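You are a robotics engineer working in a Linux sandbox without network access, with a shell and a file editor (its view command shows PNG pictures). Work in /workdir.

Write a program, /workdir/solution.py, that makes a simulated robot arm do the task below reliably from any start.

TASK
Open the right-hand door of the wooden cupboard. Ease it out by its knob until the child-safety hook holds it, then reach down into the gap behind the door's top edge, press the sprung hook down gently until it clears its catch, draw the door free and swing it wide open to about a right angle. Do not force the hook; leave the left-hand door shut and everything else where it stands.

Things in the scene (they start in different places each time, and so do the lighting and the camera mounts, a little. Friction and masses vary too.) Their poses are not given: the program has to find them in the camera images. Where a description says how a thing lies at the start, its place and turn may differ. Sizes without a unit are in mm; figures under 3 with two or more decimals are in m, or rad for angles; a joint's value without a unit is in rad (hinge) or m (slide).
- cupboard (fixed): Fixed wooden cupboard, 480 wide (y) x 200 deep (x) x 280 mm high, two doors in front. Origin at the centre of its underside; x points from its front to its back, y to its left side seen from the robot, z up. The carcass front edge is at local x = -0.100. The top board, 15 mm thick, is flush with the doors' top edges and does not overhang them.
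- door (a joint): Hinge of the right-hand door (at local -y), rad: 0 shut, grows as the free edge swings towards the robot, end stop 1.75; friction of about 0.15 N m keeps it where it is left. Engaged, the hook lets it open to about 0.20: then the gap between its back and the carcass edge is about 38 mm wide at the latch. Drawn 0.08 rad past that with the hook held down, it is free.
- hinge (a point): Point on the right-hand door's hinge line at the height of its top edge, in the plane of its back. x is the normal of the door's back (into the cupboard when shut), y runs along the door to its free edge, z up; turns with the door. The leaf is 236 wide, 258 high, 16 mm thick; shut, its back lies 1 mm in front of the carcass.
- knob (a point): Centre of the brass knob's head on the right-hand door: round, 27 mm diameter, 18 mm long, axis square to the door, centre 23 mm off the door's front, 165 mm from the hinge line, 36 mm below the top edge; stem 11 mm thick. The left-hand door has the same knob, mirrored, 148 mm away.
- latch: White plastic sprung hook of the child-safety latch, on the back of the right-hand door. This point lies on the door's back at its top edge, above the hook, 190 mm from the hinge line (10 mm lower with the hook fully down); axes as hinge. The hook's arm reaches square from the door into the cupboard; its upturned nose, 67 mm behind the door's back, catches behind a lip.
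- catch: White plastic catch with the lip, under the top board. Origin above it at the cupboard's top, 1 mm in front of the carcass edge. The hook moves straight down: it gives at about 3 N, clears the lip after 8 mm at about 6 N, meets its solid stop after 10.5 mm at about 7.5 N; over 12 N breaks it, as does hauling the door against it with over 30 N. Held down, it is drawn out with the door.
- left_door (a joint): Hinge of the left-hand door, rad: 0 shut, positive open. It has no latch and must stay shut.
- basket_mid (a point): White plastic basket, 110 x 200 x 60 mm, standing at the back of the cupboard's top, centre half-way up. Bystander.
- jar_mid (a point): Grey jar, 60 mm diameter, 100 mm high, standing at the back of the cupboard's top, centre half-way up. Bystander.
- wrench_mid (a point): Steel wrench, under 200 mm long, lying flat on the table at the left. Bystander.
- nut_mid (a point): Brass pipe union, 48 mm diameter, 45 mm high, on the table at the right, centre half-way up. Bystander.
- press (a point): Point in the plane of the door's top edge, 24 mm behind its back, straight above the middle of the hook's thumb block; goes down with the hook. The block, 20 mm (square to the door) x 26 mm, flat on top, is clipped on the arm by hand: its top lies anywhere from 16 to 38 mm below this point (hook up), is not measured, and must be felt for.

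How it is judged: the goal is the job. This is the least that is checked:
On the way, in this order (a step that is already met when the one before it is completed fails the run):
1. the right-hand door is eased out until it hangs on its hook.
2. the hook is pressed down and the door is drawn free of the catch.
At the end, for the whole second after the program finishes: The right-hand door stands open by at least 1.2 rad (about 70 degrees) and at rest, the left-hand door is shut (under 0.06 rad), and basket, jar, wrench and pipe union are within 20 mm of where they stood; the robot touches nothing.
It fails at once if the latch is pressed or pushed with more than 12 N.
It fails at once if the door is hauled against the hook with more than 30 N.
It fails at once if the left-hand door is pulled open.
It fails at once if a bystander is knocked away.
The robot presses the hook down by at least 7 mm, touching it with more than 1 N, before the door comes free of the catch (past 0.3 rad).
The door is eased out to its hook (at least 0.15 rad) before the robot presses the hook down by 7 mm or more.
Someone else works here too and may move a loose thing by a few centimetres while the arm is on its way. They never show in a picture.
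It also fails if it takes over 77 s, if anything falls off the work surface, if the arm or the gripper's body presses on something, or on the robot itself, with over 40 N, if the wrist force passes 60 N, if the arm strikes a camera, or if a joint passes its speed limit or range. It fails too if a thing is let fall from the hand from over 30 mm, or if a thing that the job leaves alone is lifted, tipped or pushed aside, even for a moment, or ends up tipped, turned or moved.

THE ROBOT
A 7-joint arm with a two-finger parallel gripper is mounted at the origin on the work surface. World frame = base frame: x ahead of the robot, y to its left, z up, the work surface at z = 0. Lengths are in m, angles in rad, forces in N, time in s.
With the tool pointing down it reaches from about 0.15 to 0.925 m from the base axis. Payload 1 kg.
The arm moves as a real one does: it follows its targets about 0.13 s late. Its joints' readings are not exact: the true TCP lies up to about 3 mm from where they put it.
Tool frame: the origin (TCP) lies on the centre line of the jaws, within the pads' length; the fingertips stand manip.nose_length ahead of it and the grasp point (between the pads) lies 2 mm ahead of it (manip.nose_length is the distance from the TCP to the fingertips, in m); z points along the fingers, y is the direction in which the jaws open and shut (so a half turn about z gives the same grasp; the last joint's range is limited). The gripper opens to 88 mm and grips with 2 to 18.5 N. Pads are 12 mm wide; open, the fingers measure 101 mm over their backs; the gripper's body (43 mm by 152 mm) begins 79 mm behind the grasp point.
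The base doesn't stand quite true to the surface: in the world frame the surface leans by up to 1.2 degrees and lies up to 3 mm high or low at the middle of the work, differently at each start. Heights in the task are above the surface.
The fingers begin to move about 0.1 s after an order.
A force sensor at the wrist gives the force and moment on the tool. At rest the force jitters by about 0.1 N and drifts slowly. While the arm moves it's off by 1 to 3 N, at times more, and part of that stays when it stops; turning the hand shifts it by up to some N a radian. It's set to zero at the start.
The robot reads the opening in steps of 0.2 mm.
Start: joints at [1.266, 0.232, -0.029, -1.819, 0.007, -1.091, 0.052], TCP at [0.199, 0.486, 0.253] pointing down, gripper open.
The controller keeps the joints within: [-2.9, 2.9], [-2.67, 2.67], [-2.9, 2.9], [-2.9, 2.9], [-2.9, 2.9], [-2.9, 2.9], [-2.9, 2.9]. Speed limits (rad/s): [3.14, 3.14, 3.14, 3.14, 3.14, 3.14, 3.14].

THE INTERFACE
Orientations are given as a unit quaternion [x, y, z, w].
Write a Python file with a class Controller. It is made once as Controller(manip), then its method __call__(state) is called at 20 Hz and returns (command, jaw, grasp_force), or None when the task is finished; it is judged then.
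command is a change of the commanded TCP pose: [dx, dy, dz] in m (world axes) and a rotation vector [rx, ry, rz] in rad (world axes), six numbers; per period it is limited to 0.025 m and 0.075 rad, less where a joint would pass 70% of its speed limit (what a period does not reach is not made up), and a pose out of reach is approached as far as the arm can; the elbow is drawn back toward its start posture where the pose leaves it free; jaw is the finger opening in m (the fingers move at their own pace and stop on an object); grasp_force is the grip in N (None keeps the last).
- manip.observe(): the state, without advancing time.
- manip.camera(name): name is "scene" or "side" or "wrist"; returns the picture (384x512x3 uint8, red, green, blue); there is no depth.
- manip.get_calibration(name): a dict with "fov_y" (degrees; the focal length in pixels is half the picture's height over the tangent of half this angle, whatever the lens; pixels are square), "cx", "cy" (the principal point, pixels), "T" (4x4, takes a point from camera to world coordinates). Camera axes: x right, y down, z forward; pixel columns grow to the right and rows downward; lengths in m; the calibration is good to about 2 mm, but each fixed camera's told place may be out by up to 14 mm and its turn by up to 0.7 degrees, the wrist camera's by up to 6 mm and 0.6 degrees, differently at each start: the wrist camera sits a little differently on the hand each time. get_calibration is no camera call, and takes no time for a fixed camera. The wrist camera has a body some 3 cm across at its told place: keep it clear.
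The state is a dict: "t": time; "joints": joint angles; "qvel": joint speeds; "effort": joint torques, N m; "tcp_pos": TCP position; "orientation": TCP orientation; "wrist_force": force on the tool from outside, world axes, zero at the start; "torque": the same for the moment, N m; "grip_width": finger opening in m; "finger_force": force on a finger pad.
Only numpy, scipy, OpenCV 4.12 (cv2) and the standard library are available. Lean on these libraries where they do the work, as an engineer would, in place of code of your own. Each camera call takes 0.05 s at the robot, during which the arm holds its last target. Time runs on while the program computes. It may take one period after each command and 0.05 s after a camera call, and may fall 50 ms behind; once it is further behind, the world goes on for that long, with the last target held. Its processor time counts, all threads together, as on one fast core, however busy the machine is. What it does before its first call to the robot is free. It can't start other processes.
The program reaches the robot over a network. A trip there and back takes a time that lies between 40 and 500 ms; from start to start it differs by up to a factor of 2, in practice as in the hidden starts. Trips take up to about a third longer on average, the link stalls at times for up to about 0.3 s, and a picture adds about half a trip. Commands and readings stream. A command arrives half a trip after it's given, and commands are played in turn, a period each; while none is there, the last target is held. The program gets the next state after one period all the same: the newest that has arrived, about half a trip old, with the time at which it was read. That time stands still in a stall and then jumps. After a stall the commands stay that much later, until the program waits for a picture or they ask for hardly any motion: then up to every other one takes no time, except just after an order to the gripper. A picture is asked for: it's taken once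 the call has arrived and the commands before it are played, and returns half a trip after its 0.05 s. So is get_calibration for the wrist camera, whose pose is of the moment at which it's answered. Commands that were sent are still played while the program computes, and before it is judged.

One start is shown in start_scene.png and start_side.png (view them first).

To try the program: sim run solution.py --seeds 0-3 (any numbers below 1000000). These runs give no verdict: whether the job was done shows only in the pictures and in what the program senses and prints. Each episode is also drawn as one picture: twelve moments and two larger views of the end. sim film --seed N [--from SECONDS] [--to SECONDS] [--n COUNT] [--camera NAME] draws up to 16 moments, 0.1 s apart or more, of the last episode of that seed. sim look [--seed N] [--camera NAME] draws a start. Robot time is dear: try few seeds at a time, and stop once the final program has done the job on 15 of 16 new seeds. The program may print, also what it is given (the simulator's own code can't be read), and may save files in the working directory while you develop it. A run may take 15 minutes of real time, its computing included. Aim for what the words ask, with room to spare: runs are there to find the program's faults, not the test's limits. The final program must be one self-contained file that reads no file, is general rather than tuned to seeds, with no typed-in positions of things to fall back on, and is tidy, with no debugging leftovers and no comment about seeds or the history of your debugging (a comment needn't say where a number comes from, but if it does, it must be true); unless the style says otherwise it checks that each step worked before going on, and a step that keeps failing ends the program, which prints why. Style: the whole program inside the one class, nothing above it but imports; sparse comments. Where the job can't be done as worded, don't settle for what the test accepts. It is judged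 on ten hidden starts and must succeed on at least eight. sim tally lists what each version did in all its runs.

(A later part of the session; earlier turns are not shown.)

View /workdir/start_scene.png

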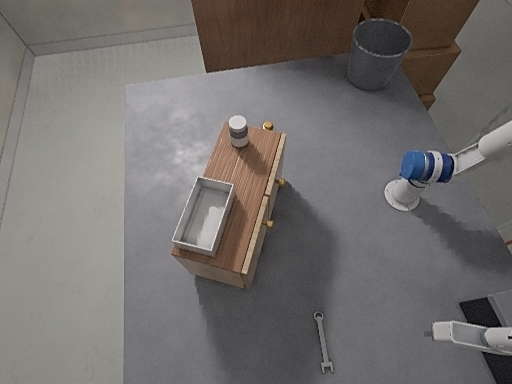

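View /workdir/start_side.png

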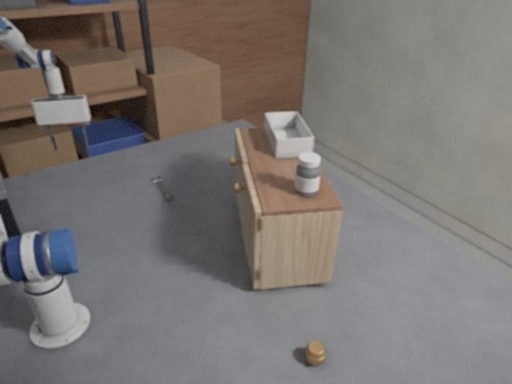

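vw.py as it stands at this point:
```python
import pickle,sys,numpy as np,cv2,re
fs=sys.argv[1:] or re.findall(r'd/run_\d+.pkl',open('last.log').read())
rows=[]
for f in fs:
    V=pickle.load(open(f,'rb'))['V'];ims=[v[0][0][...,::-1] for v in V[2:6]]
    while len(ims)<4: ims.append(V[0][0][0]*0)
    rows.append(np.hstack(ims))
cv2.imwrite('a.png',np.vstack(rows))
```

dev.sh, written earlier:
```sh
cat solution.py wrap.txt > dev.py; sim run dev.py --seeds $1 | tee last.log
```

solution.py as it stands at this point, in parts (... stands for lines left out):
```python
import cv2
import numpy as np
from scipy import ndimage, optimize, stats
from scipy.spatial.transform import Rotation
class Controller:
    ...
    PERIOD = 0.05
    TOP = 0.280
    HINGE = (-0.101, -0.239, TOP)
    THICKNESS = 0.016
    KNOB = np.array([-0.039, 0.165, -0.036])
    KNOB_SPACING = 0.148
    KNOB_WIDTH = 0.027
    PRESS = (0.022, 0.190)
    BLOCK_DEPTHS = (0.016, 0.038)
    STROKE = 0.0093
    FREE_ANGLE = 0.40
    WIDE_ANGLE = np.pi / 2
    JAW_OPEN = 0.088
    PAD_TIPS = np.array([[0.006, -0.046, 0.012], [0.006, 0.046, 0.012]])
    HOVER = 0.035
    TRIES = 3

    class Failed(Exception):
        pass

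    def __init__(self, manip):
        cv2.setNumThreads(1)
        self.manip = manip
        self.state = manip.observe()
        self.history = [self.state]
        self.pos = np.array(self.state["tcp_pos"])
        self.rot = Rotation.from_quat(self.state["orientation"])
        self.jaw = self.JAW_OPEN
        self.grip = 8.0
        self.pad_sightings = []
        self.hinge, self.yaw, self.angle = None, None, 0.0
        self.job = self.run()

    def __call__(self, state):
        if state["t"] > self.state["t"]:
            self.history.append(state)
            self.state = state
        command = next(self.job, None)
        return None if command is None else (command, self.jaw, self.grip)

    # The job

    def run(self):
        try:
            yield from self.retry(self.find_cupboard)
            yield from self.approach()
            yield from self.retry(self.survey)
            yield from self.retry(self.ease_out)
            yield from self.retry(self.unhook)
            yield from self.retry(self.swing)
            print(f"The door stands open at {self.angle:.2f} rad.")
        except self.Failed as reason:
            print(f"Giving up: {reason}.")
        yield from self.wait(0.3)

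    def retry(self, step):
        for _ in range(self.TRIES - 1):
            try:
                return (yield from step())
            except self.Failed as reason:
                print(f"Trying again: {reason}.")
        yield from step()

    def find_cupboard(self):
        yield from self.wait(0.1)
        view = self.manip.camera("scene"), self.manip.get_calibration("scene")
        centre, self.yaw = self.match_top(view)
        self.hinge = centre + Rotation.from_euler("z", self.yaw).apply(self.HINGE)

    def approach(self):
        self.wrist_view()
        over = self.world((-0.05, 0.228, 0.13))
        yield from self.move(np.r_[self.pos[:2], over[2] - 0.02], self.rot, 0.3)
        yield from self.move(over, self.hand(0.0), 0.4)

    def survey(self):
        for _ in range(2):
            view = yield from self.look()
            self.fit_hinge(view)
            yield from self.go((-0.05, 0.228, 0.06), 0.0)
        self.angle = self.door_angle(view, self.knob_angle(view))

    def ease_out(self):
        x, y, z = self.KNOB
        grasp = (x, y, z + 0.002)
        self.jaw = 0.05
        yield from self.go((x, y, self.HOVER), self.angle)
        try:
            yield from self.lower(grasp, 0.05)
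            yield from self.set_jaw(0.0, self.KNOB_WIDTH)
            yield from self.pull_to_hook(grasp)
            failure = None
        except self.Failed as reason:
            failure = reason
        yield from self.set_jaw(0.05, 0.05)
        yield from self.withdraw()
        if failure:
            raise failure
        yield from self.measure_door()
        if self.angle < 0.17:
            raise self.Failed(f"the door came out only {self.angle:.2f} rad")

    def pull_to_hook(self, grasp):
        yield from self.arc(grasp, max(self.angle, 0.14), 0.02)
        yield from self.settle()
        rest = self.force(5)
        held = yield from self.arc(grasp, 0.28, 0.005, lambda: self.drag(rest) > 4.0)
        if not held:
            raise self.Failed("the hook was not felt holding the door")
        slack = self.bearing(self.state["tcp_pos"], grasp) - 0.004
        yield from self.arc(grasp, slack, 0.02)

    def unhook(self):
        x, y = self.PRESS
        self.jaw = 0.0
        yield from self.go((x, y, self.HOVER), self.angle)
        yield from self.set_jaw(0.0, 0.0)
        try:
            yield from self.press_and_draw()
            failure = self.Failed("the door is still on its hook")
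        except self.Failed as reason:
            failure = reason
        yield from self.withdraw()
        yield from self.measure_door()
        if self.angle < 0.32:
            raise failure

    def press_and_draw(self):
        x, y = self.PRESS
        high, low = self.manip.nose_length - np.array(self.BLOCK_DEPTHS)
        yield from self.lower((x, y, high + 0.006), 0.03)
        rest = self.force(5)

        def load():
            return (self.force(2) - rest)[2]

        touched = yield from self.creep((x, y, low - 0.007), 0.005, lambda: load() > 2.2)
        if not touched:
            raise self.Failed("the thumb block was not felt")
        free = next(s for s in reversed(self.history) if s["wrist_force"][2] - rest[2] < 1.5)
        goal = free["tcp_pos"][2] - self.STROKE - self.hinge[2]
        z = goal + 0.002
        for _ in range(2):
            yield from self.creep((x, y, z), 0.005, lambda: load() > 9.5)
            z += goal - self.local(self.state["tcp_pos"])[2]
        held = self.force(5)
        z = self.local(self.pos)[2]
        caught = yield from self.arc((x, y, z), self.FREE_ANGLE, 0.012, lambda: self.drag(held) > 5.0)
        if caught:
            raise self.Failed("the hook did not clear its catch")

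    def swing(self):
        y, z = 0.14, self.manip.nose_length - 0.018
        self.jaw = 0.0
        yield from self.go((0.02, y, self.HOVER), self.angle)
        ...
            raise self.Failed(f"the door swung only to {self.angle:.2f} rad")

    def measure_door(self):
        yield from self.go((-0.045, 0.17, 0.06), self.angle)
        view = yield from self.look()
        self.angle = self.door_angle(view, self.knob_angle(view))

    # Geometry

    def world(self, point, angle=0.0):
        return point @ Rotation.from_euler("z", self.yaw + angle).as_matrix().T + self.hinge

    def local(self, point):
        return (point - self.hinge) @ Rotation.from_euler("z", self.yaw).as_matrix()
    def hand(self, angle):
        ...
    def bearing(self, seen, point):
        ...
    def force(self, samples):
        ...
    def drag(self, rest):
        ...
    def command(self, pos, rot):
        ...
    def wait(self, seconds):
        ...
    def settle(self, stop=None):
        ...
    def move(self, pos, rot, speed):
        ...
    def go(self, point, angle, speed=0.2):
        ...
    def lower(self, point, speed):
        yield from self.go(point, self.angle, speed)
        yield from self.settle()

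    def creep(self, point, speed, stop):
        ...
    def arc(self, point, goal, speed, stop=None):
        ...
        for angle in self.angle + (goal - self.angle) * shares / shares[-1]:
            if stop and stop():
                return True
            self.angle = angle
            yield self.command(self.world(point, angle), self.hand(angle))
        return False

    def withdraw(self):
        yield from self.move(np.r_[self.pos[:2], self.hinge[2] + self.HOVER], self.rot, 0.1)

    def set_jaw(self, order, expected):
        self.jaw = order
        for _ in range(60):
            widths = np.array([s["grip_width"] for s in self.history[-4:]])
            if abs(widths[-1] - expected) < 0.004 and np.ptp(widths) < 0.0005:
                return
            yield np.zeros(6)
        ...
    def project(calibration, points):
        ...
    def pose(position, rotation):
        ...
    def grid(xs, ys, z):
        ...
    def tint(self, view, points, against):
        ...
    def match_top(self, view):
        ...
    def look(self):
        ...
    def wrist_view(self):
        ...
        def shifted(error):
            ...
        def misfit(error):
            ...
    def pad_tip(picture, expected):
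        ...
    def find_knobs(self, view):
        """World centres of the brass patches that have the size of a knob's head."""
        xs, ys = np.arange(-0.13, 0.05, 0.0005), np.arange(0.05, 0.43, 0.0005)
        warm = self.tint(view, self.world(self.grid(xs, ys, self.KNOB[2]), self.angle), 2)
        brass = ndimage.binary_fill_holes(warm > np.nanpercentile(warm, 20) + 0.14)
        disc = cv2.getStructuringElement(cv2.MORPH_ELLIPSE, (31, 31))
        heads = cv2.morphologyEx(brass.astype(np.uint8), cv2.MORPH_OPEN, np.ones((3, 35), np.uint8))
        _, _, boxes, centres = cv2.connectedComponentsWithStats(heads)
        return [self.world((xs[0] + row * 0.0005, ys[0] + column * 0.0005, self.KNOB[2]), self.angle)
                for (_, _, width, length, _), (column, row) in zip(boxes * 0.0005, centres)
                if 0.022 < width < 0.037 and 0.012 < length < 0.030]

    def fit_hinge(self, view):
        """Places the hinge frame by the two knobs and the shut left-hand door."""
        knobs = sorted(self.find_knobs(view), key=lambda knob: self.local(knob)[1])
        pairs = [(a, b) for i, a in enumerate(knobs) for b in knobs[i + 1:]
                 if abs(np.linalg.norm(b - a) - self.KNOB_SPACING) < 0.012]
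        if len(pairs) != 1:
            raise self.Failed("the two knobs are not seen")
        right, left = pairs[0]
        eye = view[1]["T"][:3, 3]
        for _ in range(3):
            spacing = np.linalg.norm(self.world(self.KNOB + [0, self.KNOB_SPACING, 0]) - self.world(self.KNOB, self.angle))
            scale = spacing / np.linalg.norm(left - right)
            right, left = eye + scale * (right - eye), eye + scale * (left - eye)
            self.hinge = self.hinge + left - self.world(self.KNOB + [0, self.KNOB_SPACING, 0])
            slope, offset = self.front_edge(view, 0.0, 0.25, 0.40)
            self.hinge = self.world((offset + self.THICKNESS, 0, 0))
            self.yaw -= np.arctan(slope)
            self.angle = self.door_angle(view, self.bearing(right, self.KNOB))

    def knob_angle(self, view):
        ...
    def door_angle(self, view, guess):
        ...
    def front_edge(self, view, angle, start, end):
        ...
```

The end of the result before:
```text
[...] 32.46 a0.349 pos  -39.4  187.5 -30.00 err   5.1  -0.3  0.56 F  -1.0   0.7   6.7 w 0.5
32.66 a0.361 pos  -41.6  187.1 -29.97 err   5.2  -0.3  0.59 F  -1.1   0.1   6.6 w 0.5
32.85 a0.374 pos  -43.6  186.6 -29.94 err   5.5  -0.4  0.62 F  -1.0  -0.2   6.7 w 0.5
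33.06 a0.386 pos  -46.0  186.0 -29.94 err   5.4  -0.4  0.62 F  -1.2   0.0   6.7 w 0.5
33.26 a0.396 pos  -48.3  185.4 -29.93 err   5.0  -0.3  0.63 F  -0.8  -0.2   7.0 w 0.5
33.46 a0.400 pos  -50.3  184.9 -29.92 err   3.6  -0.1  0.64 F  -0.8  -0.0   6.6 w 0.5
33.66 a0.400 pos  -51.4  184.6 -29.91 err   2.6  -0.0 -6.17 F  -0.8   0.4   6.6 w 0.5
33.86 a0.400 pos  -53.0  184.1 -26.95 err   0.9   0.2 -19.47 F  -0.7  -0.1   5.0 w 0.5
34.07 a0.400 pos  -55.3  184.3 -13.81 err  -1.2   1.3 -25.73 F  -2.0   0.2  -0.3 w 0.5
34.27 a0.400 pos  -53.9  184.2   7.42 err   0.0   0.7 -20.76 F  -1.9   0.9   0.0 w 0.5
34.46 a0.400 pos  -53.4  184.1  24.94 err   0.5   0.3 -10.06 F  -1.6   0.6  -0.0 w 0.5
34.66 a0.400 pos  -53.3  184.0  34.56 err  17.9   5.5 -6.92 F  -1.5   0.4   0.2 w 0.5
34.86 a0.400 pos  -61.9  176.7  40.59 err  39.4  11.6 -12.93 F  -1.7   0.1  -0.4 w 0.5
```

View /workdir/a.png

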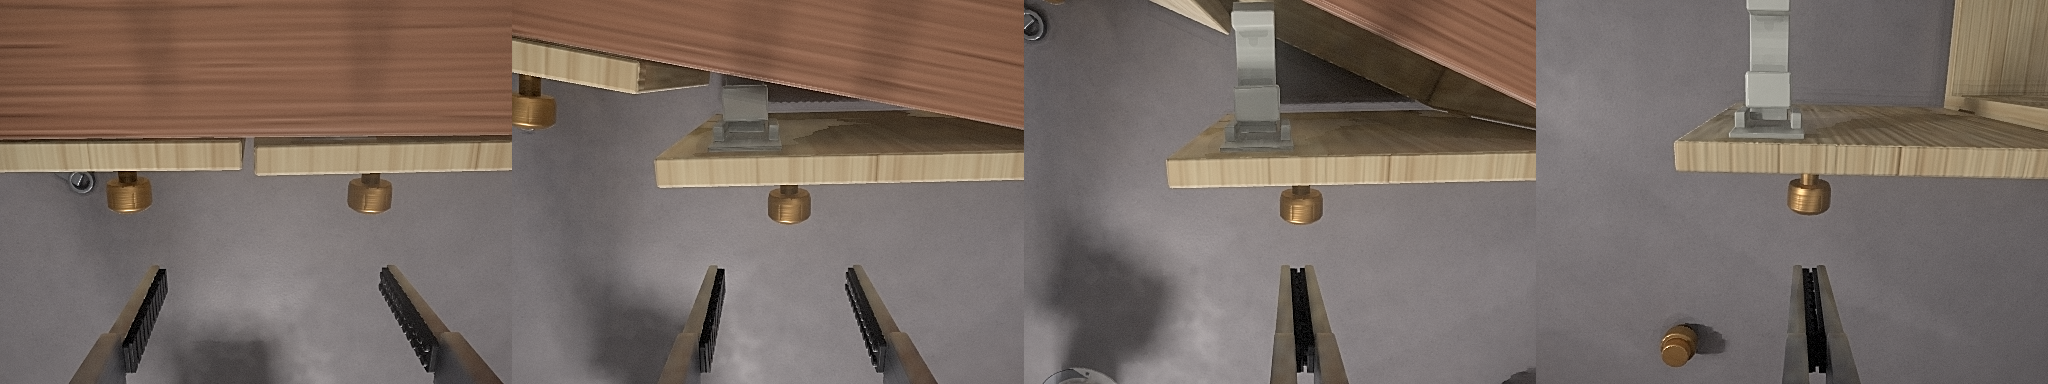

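```bash
cd /workdir; cat > ed.py <<'E'
s=open('solution.py').read()
a=s.index("    # The job");b=s.index("    # Geometry")
s=s[:a]+'''    # The job

    def run(self):
        try:
            yield from self.retry(self.find_cupboard)
            yield from self.rise()
            yield from self.retry(self.survey)
            yield from self.retry(self.open_past, self.ease_out, 0.16)
            yield from self.retry(self.open_past, self.unhook, 0.33)
            yield from self.retry(self.open_past, self.swing, 1.40)
            print(f"The door stands open at {self.angle:.2f} rad.")
        except self.Failed as reason:
            print(f"Giving up: {reason}.")
        yield from self.wait(0.3)

    def retry(self, step, *args):
        for _ in range(self.TRIES - 1):
            try:
                return (yield from step(*args))
            except self.Failed as reason:
                print(f"Trying again: {reason}.")
        yield from step(*args)

    def find_cupboard(self):
        yield from self.wait(0.1)
        view = self.manip.camera("scene"), self.manip.get_calibration("scene")
        centre, self.yaw = self.match_top(view)
        self.hinge = centre + Rotation.from_euler("z", self.yaw).apply(self.HINGE)

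    def rise(self):
        self.wrist_view()  # A first sighting of the pads, against the bare table.
        yield from self.move(np.r_[self.pos[:2], self.TOP + 0.13], self.rot, 0.3)

    def survey(self):
        for height in (0.13, 0.06):
            yield from self.go((self.VIEW_X, 0.228, height), 0.0, 0.35)
            self.fit_hinge((yield from self.look()))

    def open_past(self, action, least):
        """Works the door, takes the hand out, and looks how far the door has come."""
        failure = None
        try:
            yield from action()
        except self.Failed as reason:
            failure = reason
        yield from self.withdraw()
        yield from self.retry(self.measure_door)
        if failure or self.angle < least:
            raise failure or self.Failed(f"the door stands at {self.angle:.2f} rad, short of {least}")

    def measure_door(self):
        yield from self.go((self.VIEW_X, 0.17, 0.06), self.angle)
        view = yield from self.look()
        self.angle = self.door_angle(view, self.knob_angle(view))

    def ease_out(self):
        x, y, z = self.KNOB
        grasp = (x, y, z + 0.002)
        self.jaw = self.JAW_AROUND_KNOB
        yield from self.go((x, y, self.HOVER), self.angle)
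        yield from self.lower(grasp, 0.035)
        self.on_knob = True
        yield from self.set_jaw(0.0, self.KNOB_WIDTH)
        yield from self.arc(grasp, max(self.angle, 0.13), 0.02)
        yield from self.settle()
        rest = self.force(5)
        held = yield from self.arc(grasp, 0.28, 0.004, lambda: self.drag(rest) > 4.0)
        if not held:
            raise self.Failed("the hook was not felt holding the door")
        slack = self.bearing(self.state["tcp_pos"], grasp) - 0.003
        yield from self.arc(grasp, slack, 0.02)

    def unhook(self):
        y = self.LATCH_Y
        x = np.clip(y * np.tan(self.angle) - 0.014, 0.018, 0.023)
        high, low = self.manip.nose_length - np.array(self.BLOCK_DEPTHS)
        yield from self.reach_behind((x, y, high + 0.006), 0.02)
        rest = self.force(5)[2]

        def load():
            return self.force(3)[2] - rest

        if not (yield from self.creep((x, y, low - 0.007), 0.005, lambda: load() > 2.2)):
            raise self.Failed("the thumb block was not felt")
        # Readings come late, so the stroke counts from the last one without load.
        unloaded = next(s for s in reversed(self.history) if s["wrist_force"][2] - rest < 1.5)
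        goal = self.local(unloaded["tcp_pos"])[2] - self.STROKE
        z = goal + 0.001
        overloaded = yield from self.creep((x, y, z), 0.005, lambda: load() > self.PRESS_LIMIT)
        if not overloaded:
            # The arm yields under the spring: make up what is missing.
            z += np.clip(goal - self.local(self.state["tcp_pos"])[2], -0.004, 0.001)
            overloaded = yield from self.creep((x, y, z), 0.002, lambda: load() > self.PRESS_LIMIT)
        if overloaded or load() < 3.0:
            raise self.Failed(f"the hook answers with {load():.1f} N, unlike its spring")
        pressed = self.force(5)
        if (yield from self.arc((x, y, z), self.FREE_ANGLE, 0.012, lambda: self.drag(pressed) > 5.0)):
            raise self.Failed("the hook did not clear its catch")

    def swing(self):
        y, z = 0.14, self.manip.nose_length - 0.018
        against_door = (0.007, y, z)
        yield from self.reach_behind((0.02, y, z), 0.035)
        yield from self.go(against_door, self.angle, 0.03)
        yield from self.arc(against_door, self.WIDE_ANGLE, 0.06)
        yield from self.go((0.015, y, z), self.angle)

'''+s[b:]
def rep(a,b):
    global s
    assert s.count(a)==1,a
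    s=s.replace(a,b)
rep("    PRESS = (0.022, 0.190)\n","    LATCH_Y = 0.190\n")
rep("    STROKE = 0.0093\n","    STROKE = 0.0094\n    PRESS_LIMIT = 9.5\n")
rep("    JAW_OPEN = 0.088\n","    JAW_OPEN = 0.088\n    JAW_AROUND_KNOB = 0.050\n    GRIP = 8.0\n")
rep("    HOVER = 0.035\n","    HOVER = 0.035\n    VIEW_X = -0.058\n")
rep("        self.grip = 8.0\n","        self.on_knob = False\n")
rep("self.jaw, self.grip)","self.jaw, self.GRIP)")
rep('''        yield from self.go(point, self.angle, speed)
        yield from self.settle()
''','''        rest = self.force(5)[2]
        if (yield from self.creep(point, speed, lambda: self.force(2)[2] - rest > 5.0)):
            raise self.Failed("the fingers met something on their way down")

    def reach_behind(self, point, speed):
        self.jaw = 0.0
        yield from self.go((*point[:2], self.HOVER), self.angle)
        yield from self.set_jaw(0.0, 0.0)
        yield from self.lower(point, speed)
''')
rep('''    def withdraw(self):
''','''    def withdraw(self):
        if self.on_knob:
            yield from self.set_jaw(self.JAW_AROUND_KNOB, self.JAW_AROUND_KNOB)
            self.on_knob = False
''')
rep("        disc = cv2.getStructuringElement(cv2.MORPH_ELLIPSE, (31, 31))\n","")
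rep('''        for _ in range(3):
            spacing = np.linalg.norm(self.world(self.KNOB + [0, self.KNOB_SPACING, 0]) -''','''        left_knob = self.KNOB + [0, self.KNOB_SPACING, 0]
        for _ in range(3):
            spacing = np.linalg.norm(self.world(left_knob) -''')
rep("left - self.world(self.KNOB + [0, self.KNOB_SPACING, 0])","left - self.world(left_knob)")
open('solution.py','w').write(s)
E
python3 ed.py
cat > wrap.txt <<'E'

import pickle,time
np.set_printoptions(precision=4,suppress=True,linewidth=160)
Base=Controller
class Controller(Base):
    def __init__(s,m):
        s.L=[];s.V=[];super().__init__(m)
    def open_past(s,a,l):
        yield from super().open_past(a,l)
        print(a.__name__,'t=%.1f'%s.state['t'],'ang %.4f'%(s.angle))
    def lower(s,p,v):
        yield from super().lower(p,v);s.i0=len(s.history);s.f0=s.force(5)
    def withdraw(s):
        H=s.history[s.i0:];F=np.array([h['wrist_force'] for h in H])-s.f0;F=s.rot.inv().apply(F)*[1,-1,-1]
        z=np.array([s.local(h['tcp_pos'])[2] for h in H])*1e3
        msg=' Fmax %s'%abs(F).max(0).round(1)
        if not s.on_knob and s.angle<1:
            i=np.argmax(F[:,2]>1.5);msg+=' block %.1f stroke in draw %.1f..%.1f F %.1f..%.1f'%(14-z[i],z[i]-z[-60:].max(),z[i]-z[-60:].min(),F[-60:,2].min(),F[-60:,2].max())
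        print(msg)
        yield from super().withdraw()
    def wrist_view(s):
        v=super().wrist_view();s.V.append((v,s.state,s.hinge,s.yaw,s.angle));return v
    def fit_hinge(s,v):
        h,y=s.hinge,s.yaw
        super().fit_hinge(v);print(' fit',s.hinge,'moved',(-s.local(h)*1e3).round(1),'%.4f yaw %.3f ang %.4f'%(s.yaw-y,s.yaw,s.angle))
    def __call__(s,st):
        r=super().__call__(st);s.L.append((st,s.pos,s.angle))
        if r is None:
            n='d/run_%d.pkl'%(time.time_ns()//10**6%10**8);print(n,'padspread',np.ptp(s.pad_sightings,axis=0).ravel().round(1),'qmax',np.abs([l[0]['joints'] for l in s.L]).max(0).round(1))
            pickle.dump(dict(L=s.L,V=s.V,hinge=s.hinge,yaw=s.yaw),open(n,'wb'))
        return r
E
sh dev.sh 2-5; python3 vw.py
```

View /workdir/a.png

```text
seed 2: stopped at 5.43 s: the program stopped with an error, or used up its computing time (5.43 s, 0.22 s of it while the program computed)
  peaks (forces smoothed over 0.04 s; joint_speed as a share of its limit): {'wrist_N': 0.51, 'joint_speed': 0.2}
  printed:
    Traceback (most recent call last):
      File "/workdir/dev.py", line 435, in __call__
        r=super().__call__(st);s.L.append((st,s.pos,s.angle))
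      File "/workdir/dev.py", line 56, in __call__
        command = next(self.job, None)
      File "/workdir/dev.py", line 65, in run
        yield from self.retry(self.survey)
      File "/workdir/dev.py", line 77, in retry
        return (yield from step(*args))
                ^^^^^^^^^^^^^^^^^^^^^^
      File "/workdir/dev.py", line 95, in survey
        self.fit_hinge((yield from self.look()))
        ~~~~~~~~~~~~~~^^^^^^^^^^^^^^^^^^^^^^^^^^
      File "/workdir/dev.py", line 433, in fit_hinge
        super().fit_hinge(v);print(' fit',s.hinge,'moved',(-s.local(h)*1e3).round(1),'%.4f yaw %.3f ang %.4f'%(s.yaw-y,s.yaw,s.angle))
        ~~~~~~~~~~~~~~~~~^^^
      File "/workdir/dev.py", line 381, in fit_hinge
        self.angle = self.door_angle(view, self.bearing(right, self.KNOB))
                     ~~~~~~~~~~~~~~~^^^^^^^^^^^^^^^^^^^^^^^^^^^^^^^^^^^^^^
      File "/workdir/dev.py", line 391, in door_angle
        y = self.PRESS[1]
            ^^^^^^^^^^
    AttributeError: 'Controller' object has no attribute 'PRESS'
seed 3: stopped at 5.53 s: the program stopped with an error, or used up its computing time (5.53 s, 0.2 s of it while the program computed)
  peaks (forces smoothed over 0.04 s; joint_speed as a share of its limit): {'wrist_N': 0.54, 'joint_speed': 0.2}
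  printed:
    Traceback (most recent call last):
      File "/workdir/dev.py", line 435, in __call__
        r=super().__call__(st);s.L.append((st,s.pos,s.angle))
      File "/workdir/dev.py", line 56, in __call__
        command = next(self.job, None)
      File "/workdir/dev.py", line 65, in run
        yield from self.retry(self.survey)
      File "/workdir/dev.py", line 77, in retry
        return (yield from step(*args))
                ^^^^^^^^^^^^^^^^^^^^^^
      File "/workdir/dev.py", line 95, in survey
        self.fit_hinge((yield from self.look()))
        ~~~~~~~~~~~~~~^^^^^^^^^^^^^^^^^^^^^^^^^^
      File "/workdir/dev.py", line 433, in fit_hinge
        super().fit_hinge(v);print(' fit',s.hinge,'moved',(-s.local(h)*1e3).round(1),'%.4f yaw %.3f ang %.4f'%(s.yaw-y,s.yaw,s.angle))
        ~~~~~~~~~~~~~~~~~^^^
      File "/workdir/dev.py", line 381, in fit_hinge
        self.angle = self.door_angle(view, self.bearing(right, self.KNOB))
                     ~~~~~~~~~~~~~~~^^^^^^^^^^^^^^^^^^^^^^^^^^^^^^^^^^^^^^
      File "/workdir/dev.py", line 391, in door_angle
        y = self.PRESS[1]
            ^^^^^^^^^^
    AttributeError: 'Controller' object has no attribute 'PRESS'
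seed 4: stopped at 5.84 s: the program stopped with an error, or used up its computing time (5.84 s, 0.21 s of it while the program computed)
  peaks (forces smoothed over 0.04 s; joint_speed as a share of its limit): {'wrist_N': 0.64, 'joint_speed': 0.19}
  printed:
    Traceback (most recent call last):
      File "/workdir/dev.py", line 435, in __call__
        r=super().__call__(st);s.L.append((st,s.pos,s.angle))
      File "/workdir/dev.py", line 56, in __call__
        command = next(self.job, None)
      File "/workdir/dev.py", line 65, in run
        yield from self.retry(self.survey)
      File "/workdir/dev.py", line 77, in retry
        return (yield from step(*args))
                ^^^^^^^^^^^^^^^^^^^^^^
      File "/workdir/dev.py", line 95, in survey
        self.fit_hinge((yield from self.look()))
        ~~~~~~~~~~~~~~^^^^^^^^^^^^^^^^^^^^^^^^^^
      File "/workdir/dev.py", line 433, in fit_hinge
        super().fit_hinge(v);print(' fit',s.hinge,'moved',(-s.local(h)*1e3).round(1),'%.4f yaw %.3f ang %.4f'%(s.yaw-y,s.yaw,s.angle))
        ~~~~~~~~~~~~~~~~~^^^
      File "/workdir/dev.py", line 381, in fit_hinge
        self.angle = self.door_angle(view, self.bearing(right, self.KNOB))
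                     ~~~~~~~~~~~~~~~^^^^^^^^^^^^^^^^^^^^^^^^^^^^^^^^^^^^^^
      File "/workdir/dev.py", line 391, in door_angle
        y = self.PRESS[1]
            ^^^^^^^^^^
    AttributeError: 'Controller' object has no attribute 'PRESS'
seed 5: stopped at 5.10 s: the program stopped with an error, or used up its computing time (5.1 s, 0.18 s of it while the program computed)
  peaks (forces smoothed over 0.04 s; joint_speed as a share of its limit): {'wrist_N': 0.54, 'joint_speed': 0.2}
  printed:
    Traceback (most recent call last):
      File "/workdir/dev.py", line 435, in __call__
        r=super().__call__(st);s.L.append((st,s.pos,s.angle))
      File "/workdir/dev.py", line 56, in __call__
        command = next(self.job, None)
      File "/workdir/dev.py", line 65, in run
        yield from self.retry(self.survey)
      File "/workdir/dev.py", line 77, in retry
        return (yield from step(*args))
                ^^^^^^^^^^^^^^^^^^^^^^
      File "/workdir/dev.py", line 95, in survey
        self.fit_hinge((yield from self.look()))
        ~~~~~~~~~~~~~~^^^^^^^^^^^^^^^^^^^^^^^^^^
      File "/workdir/dev.py", line 433, in fit_hinge
        super().fit_hinge(v);print(' fit',s.hinge,'moved',(-s.local(h)*1e3).round(1),'%.4f yaw %.3f ang %.4f'%(s.yaw-y,s.yaw,s.angle))
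        ~~~~~~~~~~~~~~~~~^^^
      File "/workdir/dev.py", line 381, in fit_hinge
        self.angle = self.door_angle(view, self.bearing(right, self.KNOB))
                     ~~~~~~~~~~~~~~~^^^^^^^^^^^^^^^^^^^^^^^^^^^^^^^^^^^^^^
      File "/workdir/dev.py", line 391, in door_angle
        y = self.PRESS[1]
            ^^^^^^^^^^
    AttributeError: 'Controller' object has no attribute 'PRESS'
seed 2 drawn, picture: /workdir/pics/film_18_2.png
seed 3 drawn, picture: /workdir/pics/film_18_3.png
seed 4 drawn, picture: /workdir/pics/film_18_4.png
seed 5 drawn, picture: /workdir/pics/film_18_5.png
4 run
Traceback (most recent call last):
  File "/workdir/vw.py", line 8, in <module>
    cv2.imwrite('a.png',np.vstack(rows))
                        ~~~~~~~~~^^^^^^
ValueError: need at least one array to concatenate
```

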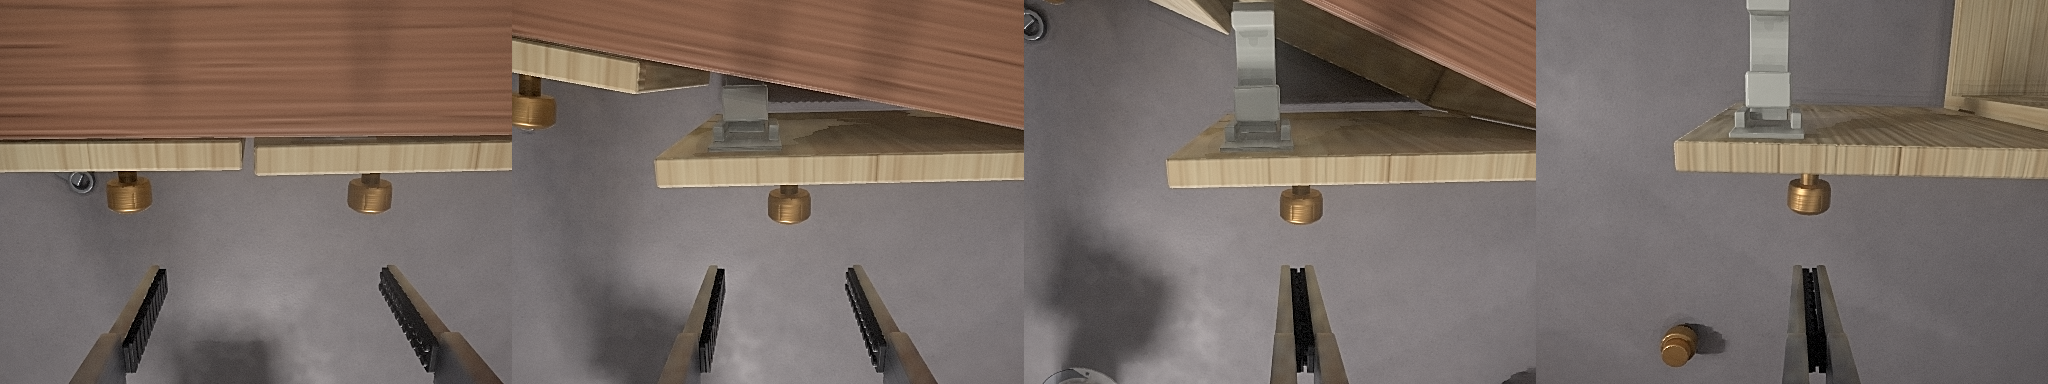

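```bash
cd /workdir; sed -i 's/self.PRESS\[1\]/self.LATCH_Y/' solution.py; cat > chk.py <<'E'
import re,solution
s=open('solution.py').read();init=s[s.index('def __init__'):s.index('def __call__')]
bad={a for a in re.findall(r'self\.(\w+)',s) if not hasattr(solution.Controller,a) and 'self.'+a not in init}
un=[a for a in vars(solution.Controller) if a[0]!='_' and 'self.'+a not in s]
print(bad,un);assert not bad
E
python3 chk.py && sh dev.sh 2-5; python3 vw.py
```

View /workdir/a.png

```text
set() []
seed 2: ran (48.8 s, 0.35 s of it while the program computed)
  peaks (forces smoothed over 0.04 s; joint_speed as a share of its limit): {'wrist_N': 9.68, 'joint_speed': 0.2}
  printed:
     fit [ 0.4044 -0.247   0.2806] moved [ 16.3 -22.6   0.6] -0.0036 yaw -0.562 ang 0.0254
     fit [ 0.4052 -0.247   0.2808] moved [0.7 0.4 0.1] 0.0006 yaw -0.562 ang 0.0241
     Fmax [8.7 1.7 4.9]
    ease_out t=20.9 ang 0.1955
     Fmax [1.4 1.  6.5] block 27.9 stroke in draw 9.7..9.8 F 5.9..6.5
    unhook t=37.1 ang 0.4017
     Fmax [3.4 2.5 1.2]
    swing t=46.6 ang 1.5494
    The door stands open at 1.55 rad.
    d/run_16662625.pkl padspread [0.3 0.  1.5 0. ] qmax [1.3 0.3 0.5 2.1 0.1 1.4 1.6]
seed 3: ran (51.32 s, 0.31 s of it while the program computed)
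  peaks (forces smoothed over 0.04 s; joint_speed as a share of its limit): {'wrist_N': 12.78, 'joint_speed': 0.2}
  printed:
     fit [ 0.6842 -0.1945  0.2782] moved [-4.8 -8.9 -1.8] 0.0010 yaw 0.420 ang 0.0107
     fit [ 0.6853 -0.1941  0.2785] moved [ 1.1 -0.1  0.3] 0.0004 yaw 0.420 ang 0.0109
     Fmax [8.2 6.5 7.6]
    ease_out t=21.4 ang 0.1911
     Fmax [1.2 1.3 6.6] block 37.6 stroke in draw 9.8..10.0 F 6.1..6.6
    unhook t=40.2 ang 0.3961
     Fmax [2.8 1.9 1.6]
    swing t=49.2 ang 1.5434
    The door stands open at 1.54 rad.
    d/run_16664609.pkl padspread [0.4 0.  0.2 0. ] qmax [1.3 0.4 0.4 1.8 0.1 1.4 2.4]
seed 4: ran (49.3 s, 0.38 s of it while the program computed)
  peaks (forces smoothed over 0.04 s; joint_speed as a share of its limit): {'wrist_N': 9.71, 'joint_speed': 0.19}
  printed:
     fit [ 0.5635 -0.2334  0.2839] moved [ 0.8 -6.   3.9] -0.0067 yaw -0.251 ang 0.0073
     fit [ 0.5648 -0.2338  0.2837] moved [ 1.4 -0.1 -0.3] 0.0023 yaw -0.249 ang 0.0086
     Fmax [7.5 5.5 3.7]
    ease_out t=20.9 ang 0.1908
     Fmax [1.5 1.5 6.7] block 26.3 stroke in draw 9.8..9.8 F 6.0..6.7
    unhook t=37.6 ang 0.4037
     Fmax [3.1 1.9 1.2]
    swing t=47.1 ang 1.5530
    The door stands open at 1.55 rad.
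    d/run_16663641.pkl padspread [0.2 0.  0.5 0. ] qmax [1.3 0.3 0.4 1.9 0.1 1.5 1.8]
seed 5: ran (50.61 s, 0.28 s of it while the program computed)
  peaks (forces smoothed over 0.04 s; joint_speed as a share of its limit): {'wrist_N': 11.99, 'joint_speed': 0.2}
  printed:
     fit [ 0.4963 -0.1411  0.2811] moved [-7.7 -5.   1.1] -0.0190 yaw -0.124 ang 0.0095
     fit [ 0.4987 -0.1411  0.2814] moved [2.4 0.3 0.3] 0.0057 yaw -0.118 ang 0.0138
     Fmax [7.9 4.9 7.1]
    ease_out t=20.5 ang 0.1946
     Fmax [1.4 1.8 6.6] block 38.5 stroke in draw 9.7..9.8 F 6.0..6.6
    unhook t=39.3 ang 0.4041
     Fmax [1.9 3.1 1.4]
    swing t=48.6 ang 1.5570
    The door stands open at 1.56 rad.
    d/run_16664364.pkl padspread [0.1 0.  2.5 1. ] qmax [1.3 0.2 0.4 2.1 0.  1.4 1.8]
seed 2 drawn, picture: /workdir/pics/film_22_2.png
seed 3 drawn, picture: /workdir/pics/film_22_3.png
seed 4 drawn, picture: /workdir/pics/film_22_4.png
seed 5 drawn, picture: /workdir/pics/film_22_5.png
4 run
```

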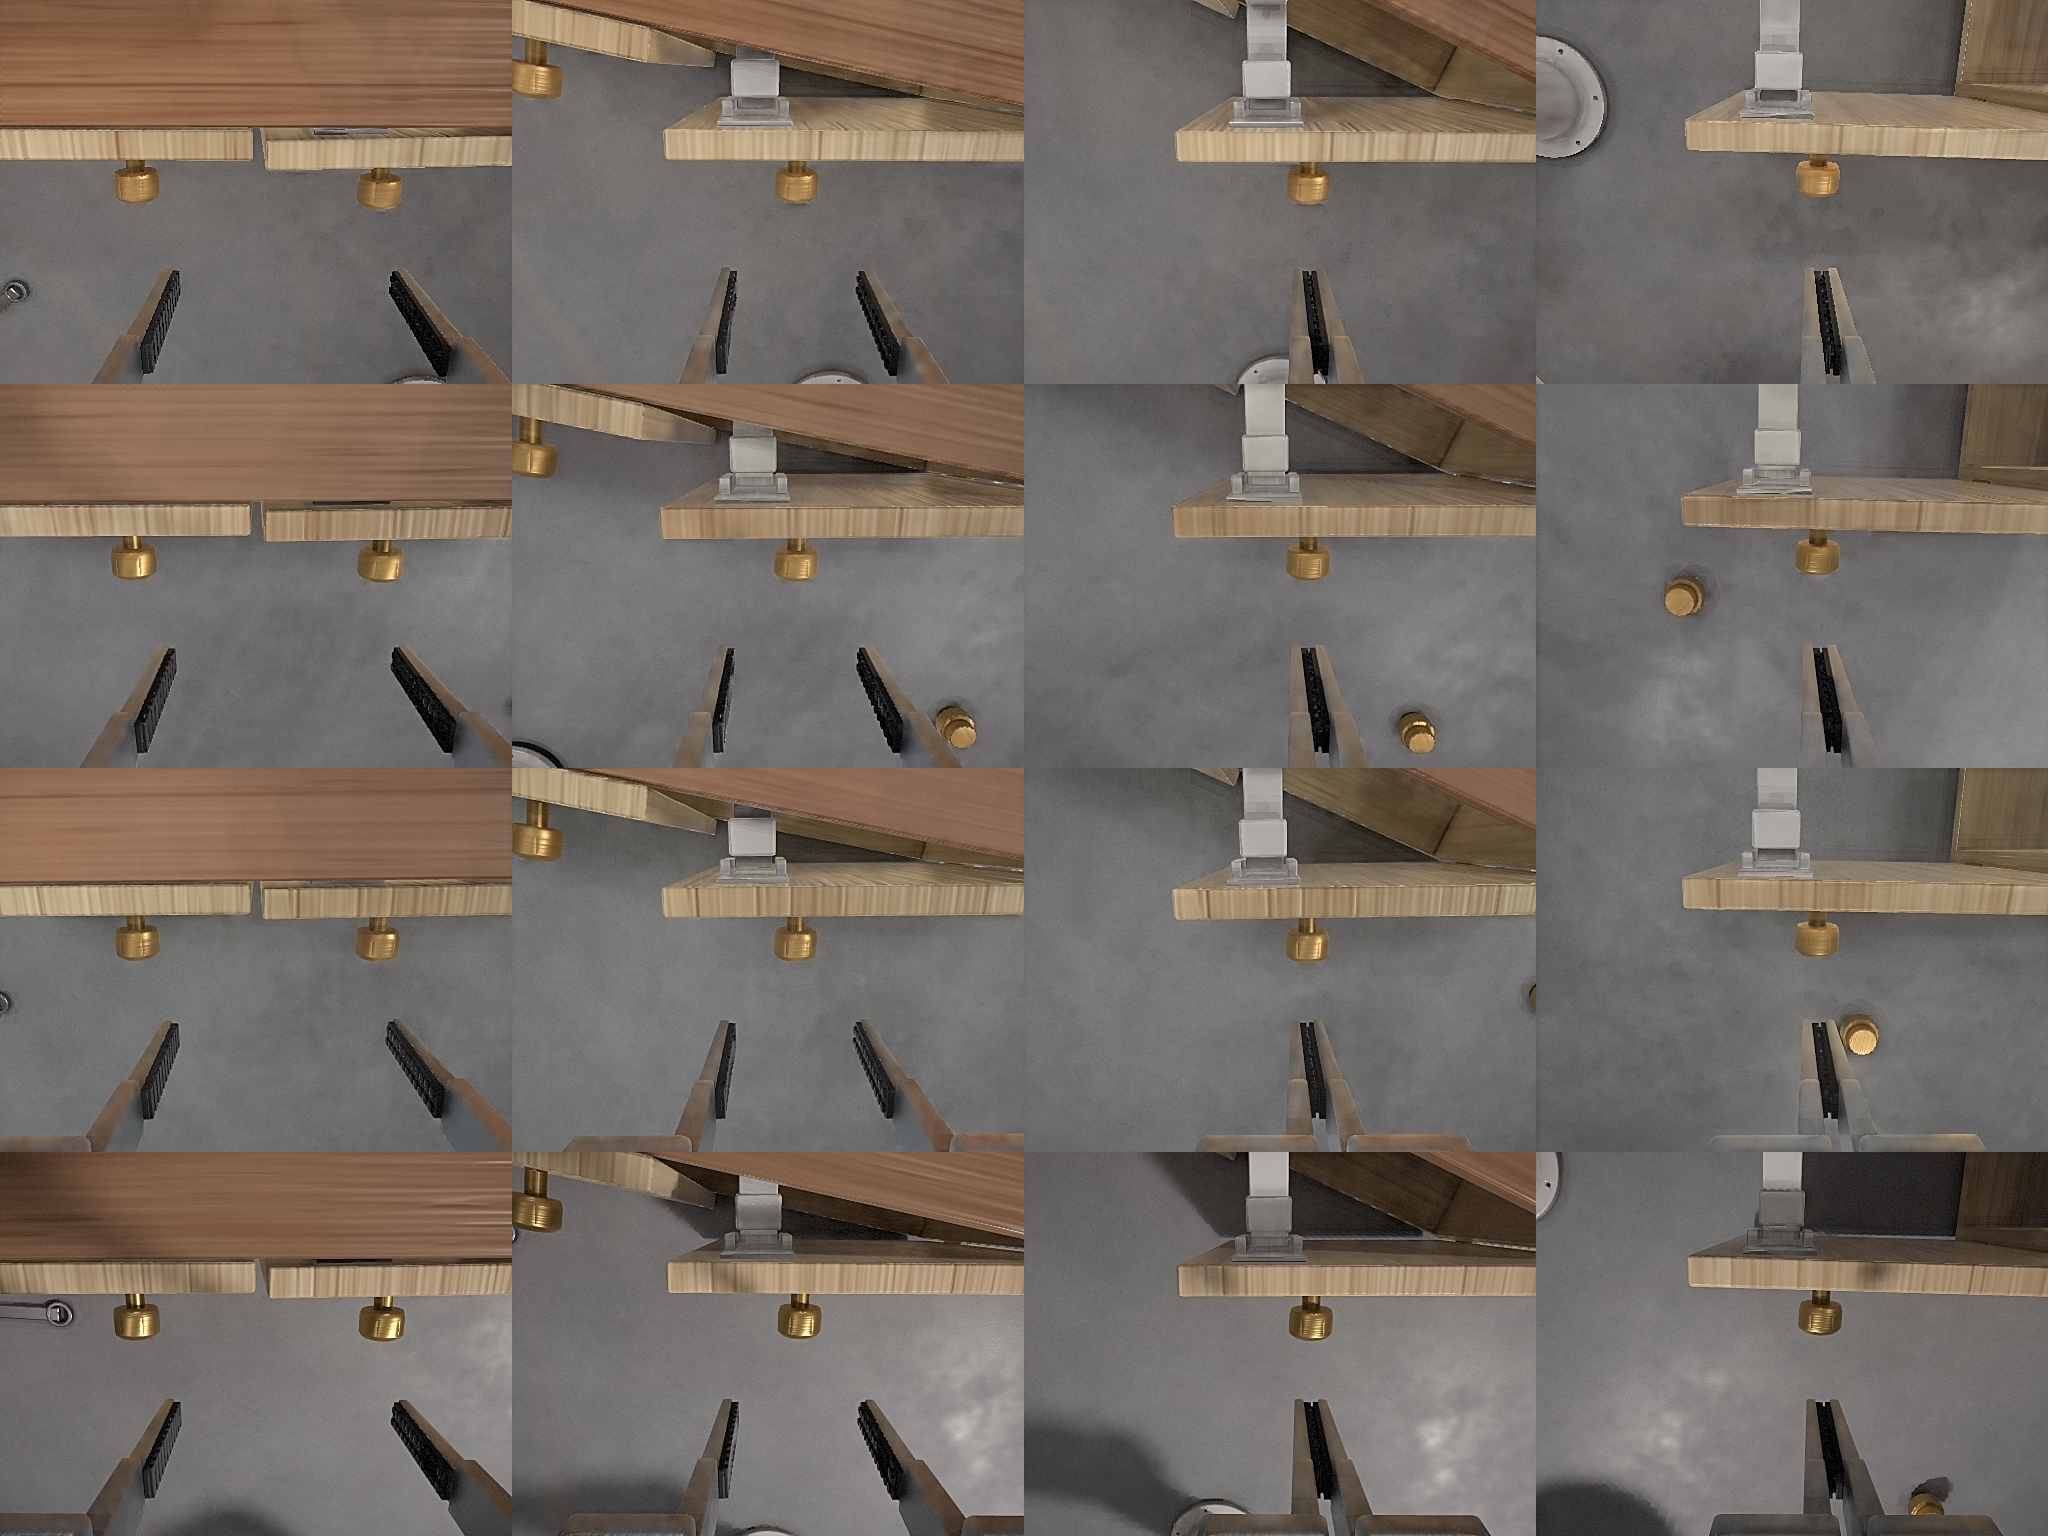

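```bash
cd /workdir; sh dev.sh 6-9; sed -n 1,60p solution.py
```

```text
seed 6: ran (47.71 s, 0.35 s of it while the program computed)
  peaks (forces smoothed over 0.04 s; joint_speed as a share of its limit): {'wrist_N': 11.44, 'joint_speed': 0.2}
  printed:
     fit [ 0.5453 -0.239   0.2846] moved [-13.7  -5.1   4.6] -0.0074 yaw -0.007 ang 0.0195
     fit [ 0.5468 -0.2389  0.2848] moved [1.5 0.1 0.1] 0.0038 yaw -0.004 ang 0.0216
     Fmax [8.4 5.2 6.3]
    ease_out t=21.4 ang 0.1988
     Fmax [1.2 1.  6.9] block 18.6 stroke in draw 9.7..9.8 F 6.0..6.9
    unhook t=35.8 ang 0.4016
     Fmax [3.8 3.7 1.2]
    swing t=45.6 ang 1.5501
    The door stands open at 1.55 rad.
    d/run_16819348.pkl padspread [ 7.5 14.   0.6  1. ] qmax [1.3 0.2 0.5 1.9 0.1 1.4 2.2]
seed 7: ran (50.04 s, 0.42 s of it while the program computed)
  peaks (forces smoothed over 0.04 s; joint_speed as a share of its limit): {'wrist_N': 12.8, 'joint_speed': 0.19}
  printed:
     fit [ 0.4995 -0.2081  0.2827] moved [ 10.1 -22.3   2.7] -0.0241 yaw -0.059 ang 0.0204
     fit [ 0.5015 -0.2077  0.2831] moved [2.  0.5 0.4] 0.0031 yaw -0.056 ang 0.0212
     Fmax [8.6 5.6 8.5]
    ease_out t=20.3 ang 0.1902
     Fmax [1.3 0.9 6.8] block 34.5 stroke in draw 9.8..9.9 F 6.1..6.8
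    unhook t=38.2 ang 0.4035
     Fmax [3.8 1.8 1.4]
    swing t=47.8 ang 1.5514
    The door stands open at 1.55 rad.
    d/run_16819916.pkl padspread [0.2 0.  0.6 0. ] qmax [1.3 0.2 0.4 2.  0.  1.4 2.1]
seed 8: ran (14.46 s, 0.33 s of it while the program computed)
  peaks (forces smoothed over 0.04 s; joint_speed as a share of its limit): {'wrist_N': 0.71, 'joint_speed': 0.7}
  printed:
    Trying again: the two knobs are not seen.
    Trying again: the two knobs are not seen.
    Giving up: the two knobs are not seen.
    d/run_16786747.pkl padspread [0.1 0.  0.8 0. ] qmax [1.3 1.1 1.4 1.8 1.3 2.  0.2]
seed 9: ran (47.39 s, 0.43 s of it while the program computed)
  peaks (forces smoothed over 0.04 s; joint_speed as a share of its limit): {'wrist_N': 7.25, 'joint_speed': 0.2}
  printed:
     fit [ 0.501  -0.2968  0.2816] moved [ -4.8 -13.2   1.6] -0.0424 yaw -0.357 ang 0.0269
     fit [ 0.5013 -0.2969  0.2815] moved [ 0.3  0.1 -0.1] 0.0012 yaw -0.355 ang 0.0277
     Fmax [7.6 0.7 5.4]
    ease_out t=20.4 ang 0.1939
     Fmax [1.6 1.2 6.8] block 24.3 stroke in draw 9.7..9.8 F 6.3..6.8
    unhook t=35.7 ang 0.4034
     Fmax [3.7 2.5 1.5]
    swing t=45.4 ang 1.5622
    The door stands open at 1.56 rad.
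    d/run_16819350.pkl padspread [0.2 1.  0.3 0. ] qmax [1.3 0.3 0.5 2.  0.1 1.4 1.9]
seed 6 drawn, picture: /workdir/pics/film_26_6.png
seed 7 drawn, picture: /workdir/pics/film_26_7.png
seed 8 drawn, picture: /workdir/pics/film_26_8.png
seed 9 drawn, picture: /workdir/pics/film_26_9.png
4 run
import cv2
import numpy as np
from scipy import ndimage, optimize, stats
from scipy.spatial.transform import Rotation


class Controller:
    """Opens the child-locked right-hand door of the cupboard.

    Places are given in the hinge frame at some door angle: x out of the door's
    back, y along the door, z up from its top edge. Steps are generators that
    yield one command per period.
    """

    PERIOD = 0.05
    TOP = 0.280
    HINGE = (-0.101, -0.239, TOP)
    THICKNESS = 0.016
    KNOB = np.array([-0.039, 0.165, -0.036])
    KNOB_SPACING = 0.148
    KNOB_WIDTH = 0.027
    LATCH_Y = 0.190
    BLOCK_DEPTHS = (0.016, 0.038)
    STROKE = 0.0094
    PRESS_LIMIT = 9.5
    FREE_ANGLE = 0.40
    WIDE_ANGLE = np.pi / 2
    JAW_OPEN = 0.088
    JAW_AROUND_KNOB = 0.050
    GRIP = 8.0
    PAD_TIPS = np.array([[0.006, -0.046, 0.012], [0.006, 0.046, 0.012]])
    HOVER = 0.035
    VIEW_X = -0.058
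    TRIES = 3

    class Failed(Exception):
        pass

    def __init__(self, manip):
        cv2.setNumThreads(1)
        self.manip = manip
        self.state = manip.observe()
        self.history = [self.state]
        self.pos = np.array(self.state["tcp_pos"])
        self.rot = Rotation.from_quat(self.state["orientation"])
        self.jaw = self.JAW_OPEN
        self.on_knob = False
        self.pad_sightings = []
        self.hinge, self.yaw, self.angle = None, None, 0.0
        self.job = self.run()

    def __call__(self, state):
        if state["t"] > self.state["t"]:
            self.history.append(state)
            self.state = state
        command = next(self.job, None)
        return None if command is None else (command, self.jaw, self.GRIP)

    # The job
```

View /workdir/pics/film_26_8.png

```bash
cd /workdir; python3 -c "
import pickle,cv2,numpy as np
D=pickle.load(open('d/run_16786747.pkl','rb'));print(D['hinge'],D['yaw'])
V=pickle.load(open('d/run_16819348.pkl','rb'))['V']
cv2.imwrite('a.png',np.hstack([v[0][0][...,::-1] for v in V[:3]]))"
```

View /workdir/a.png

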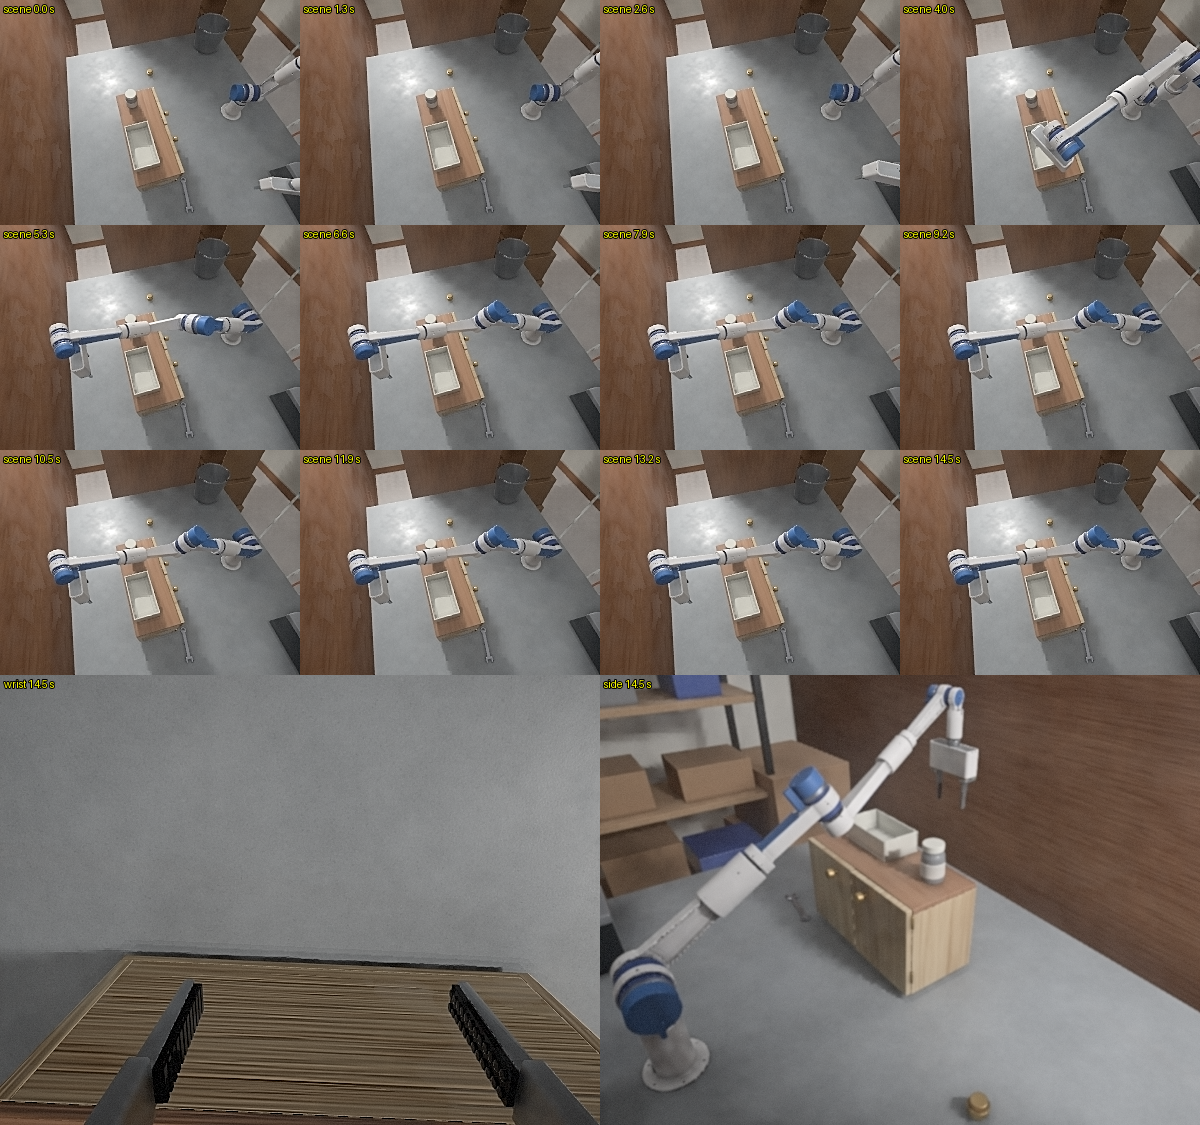

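```text
[ 1.019 -0.114  0.28 ] 0.0
```

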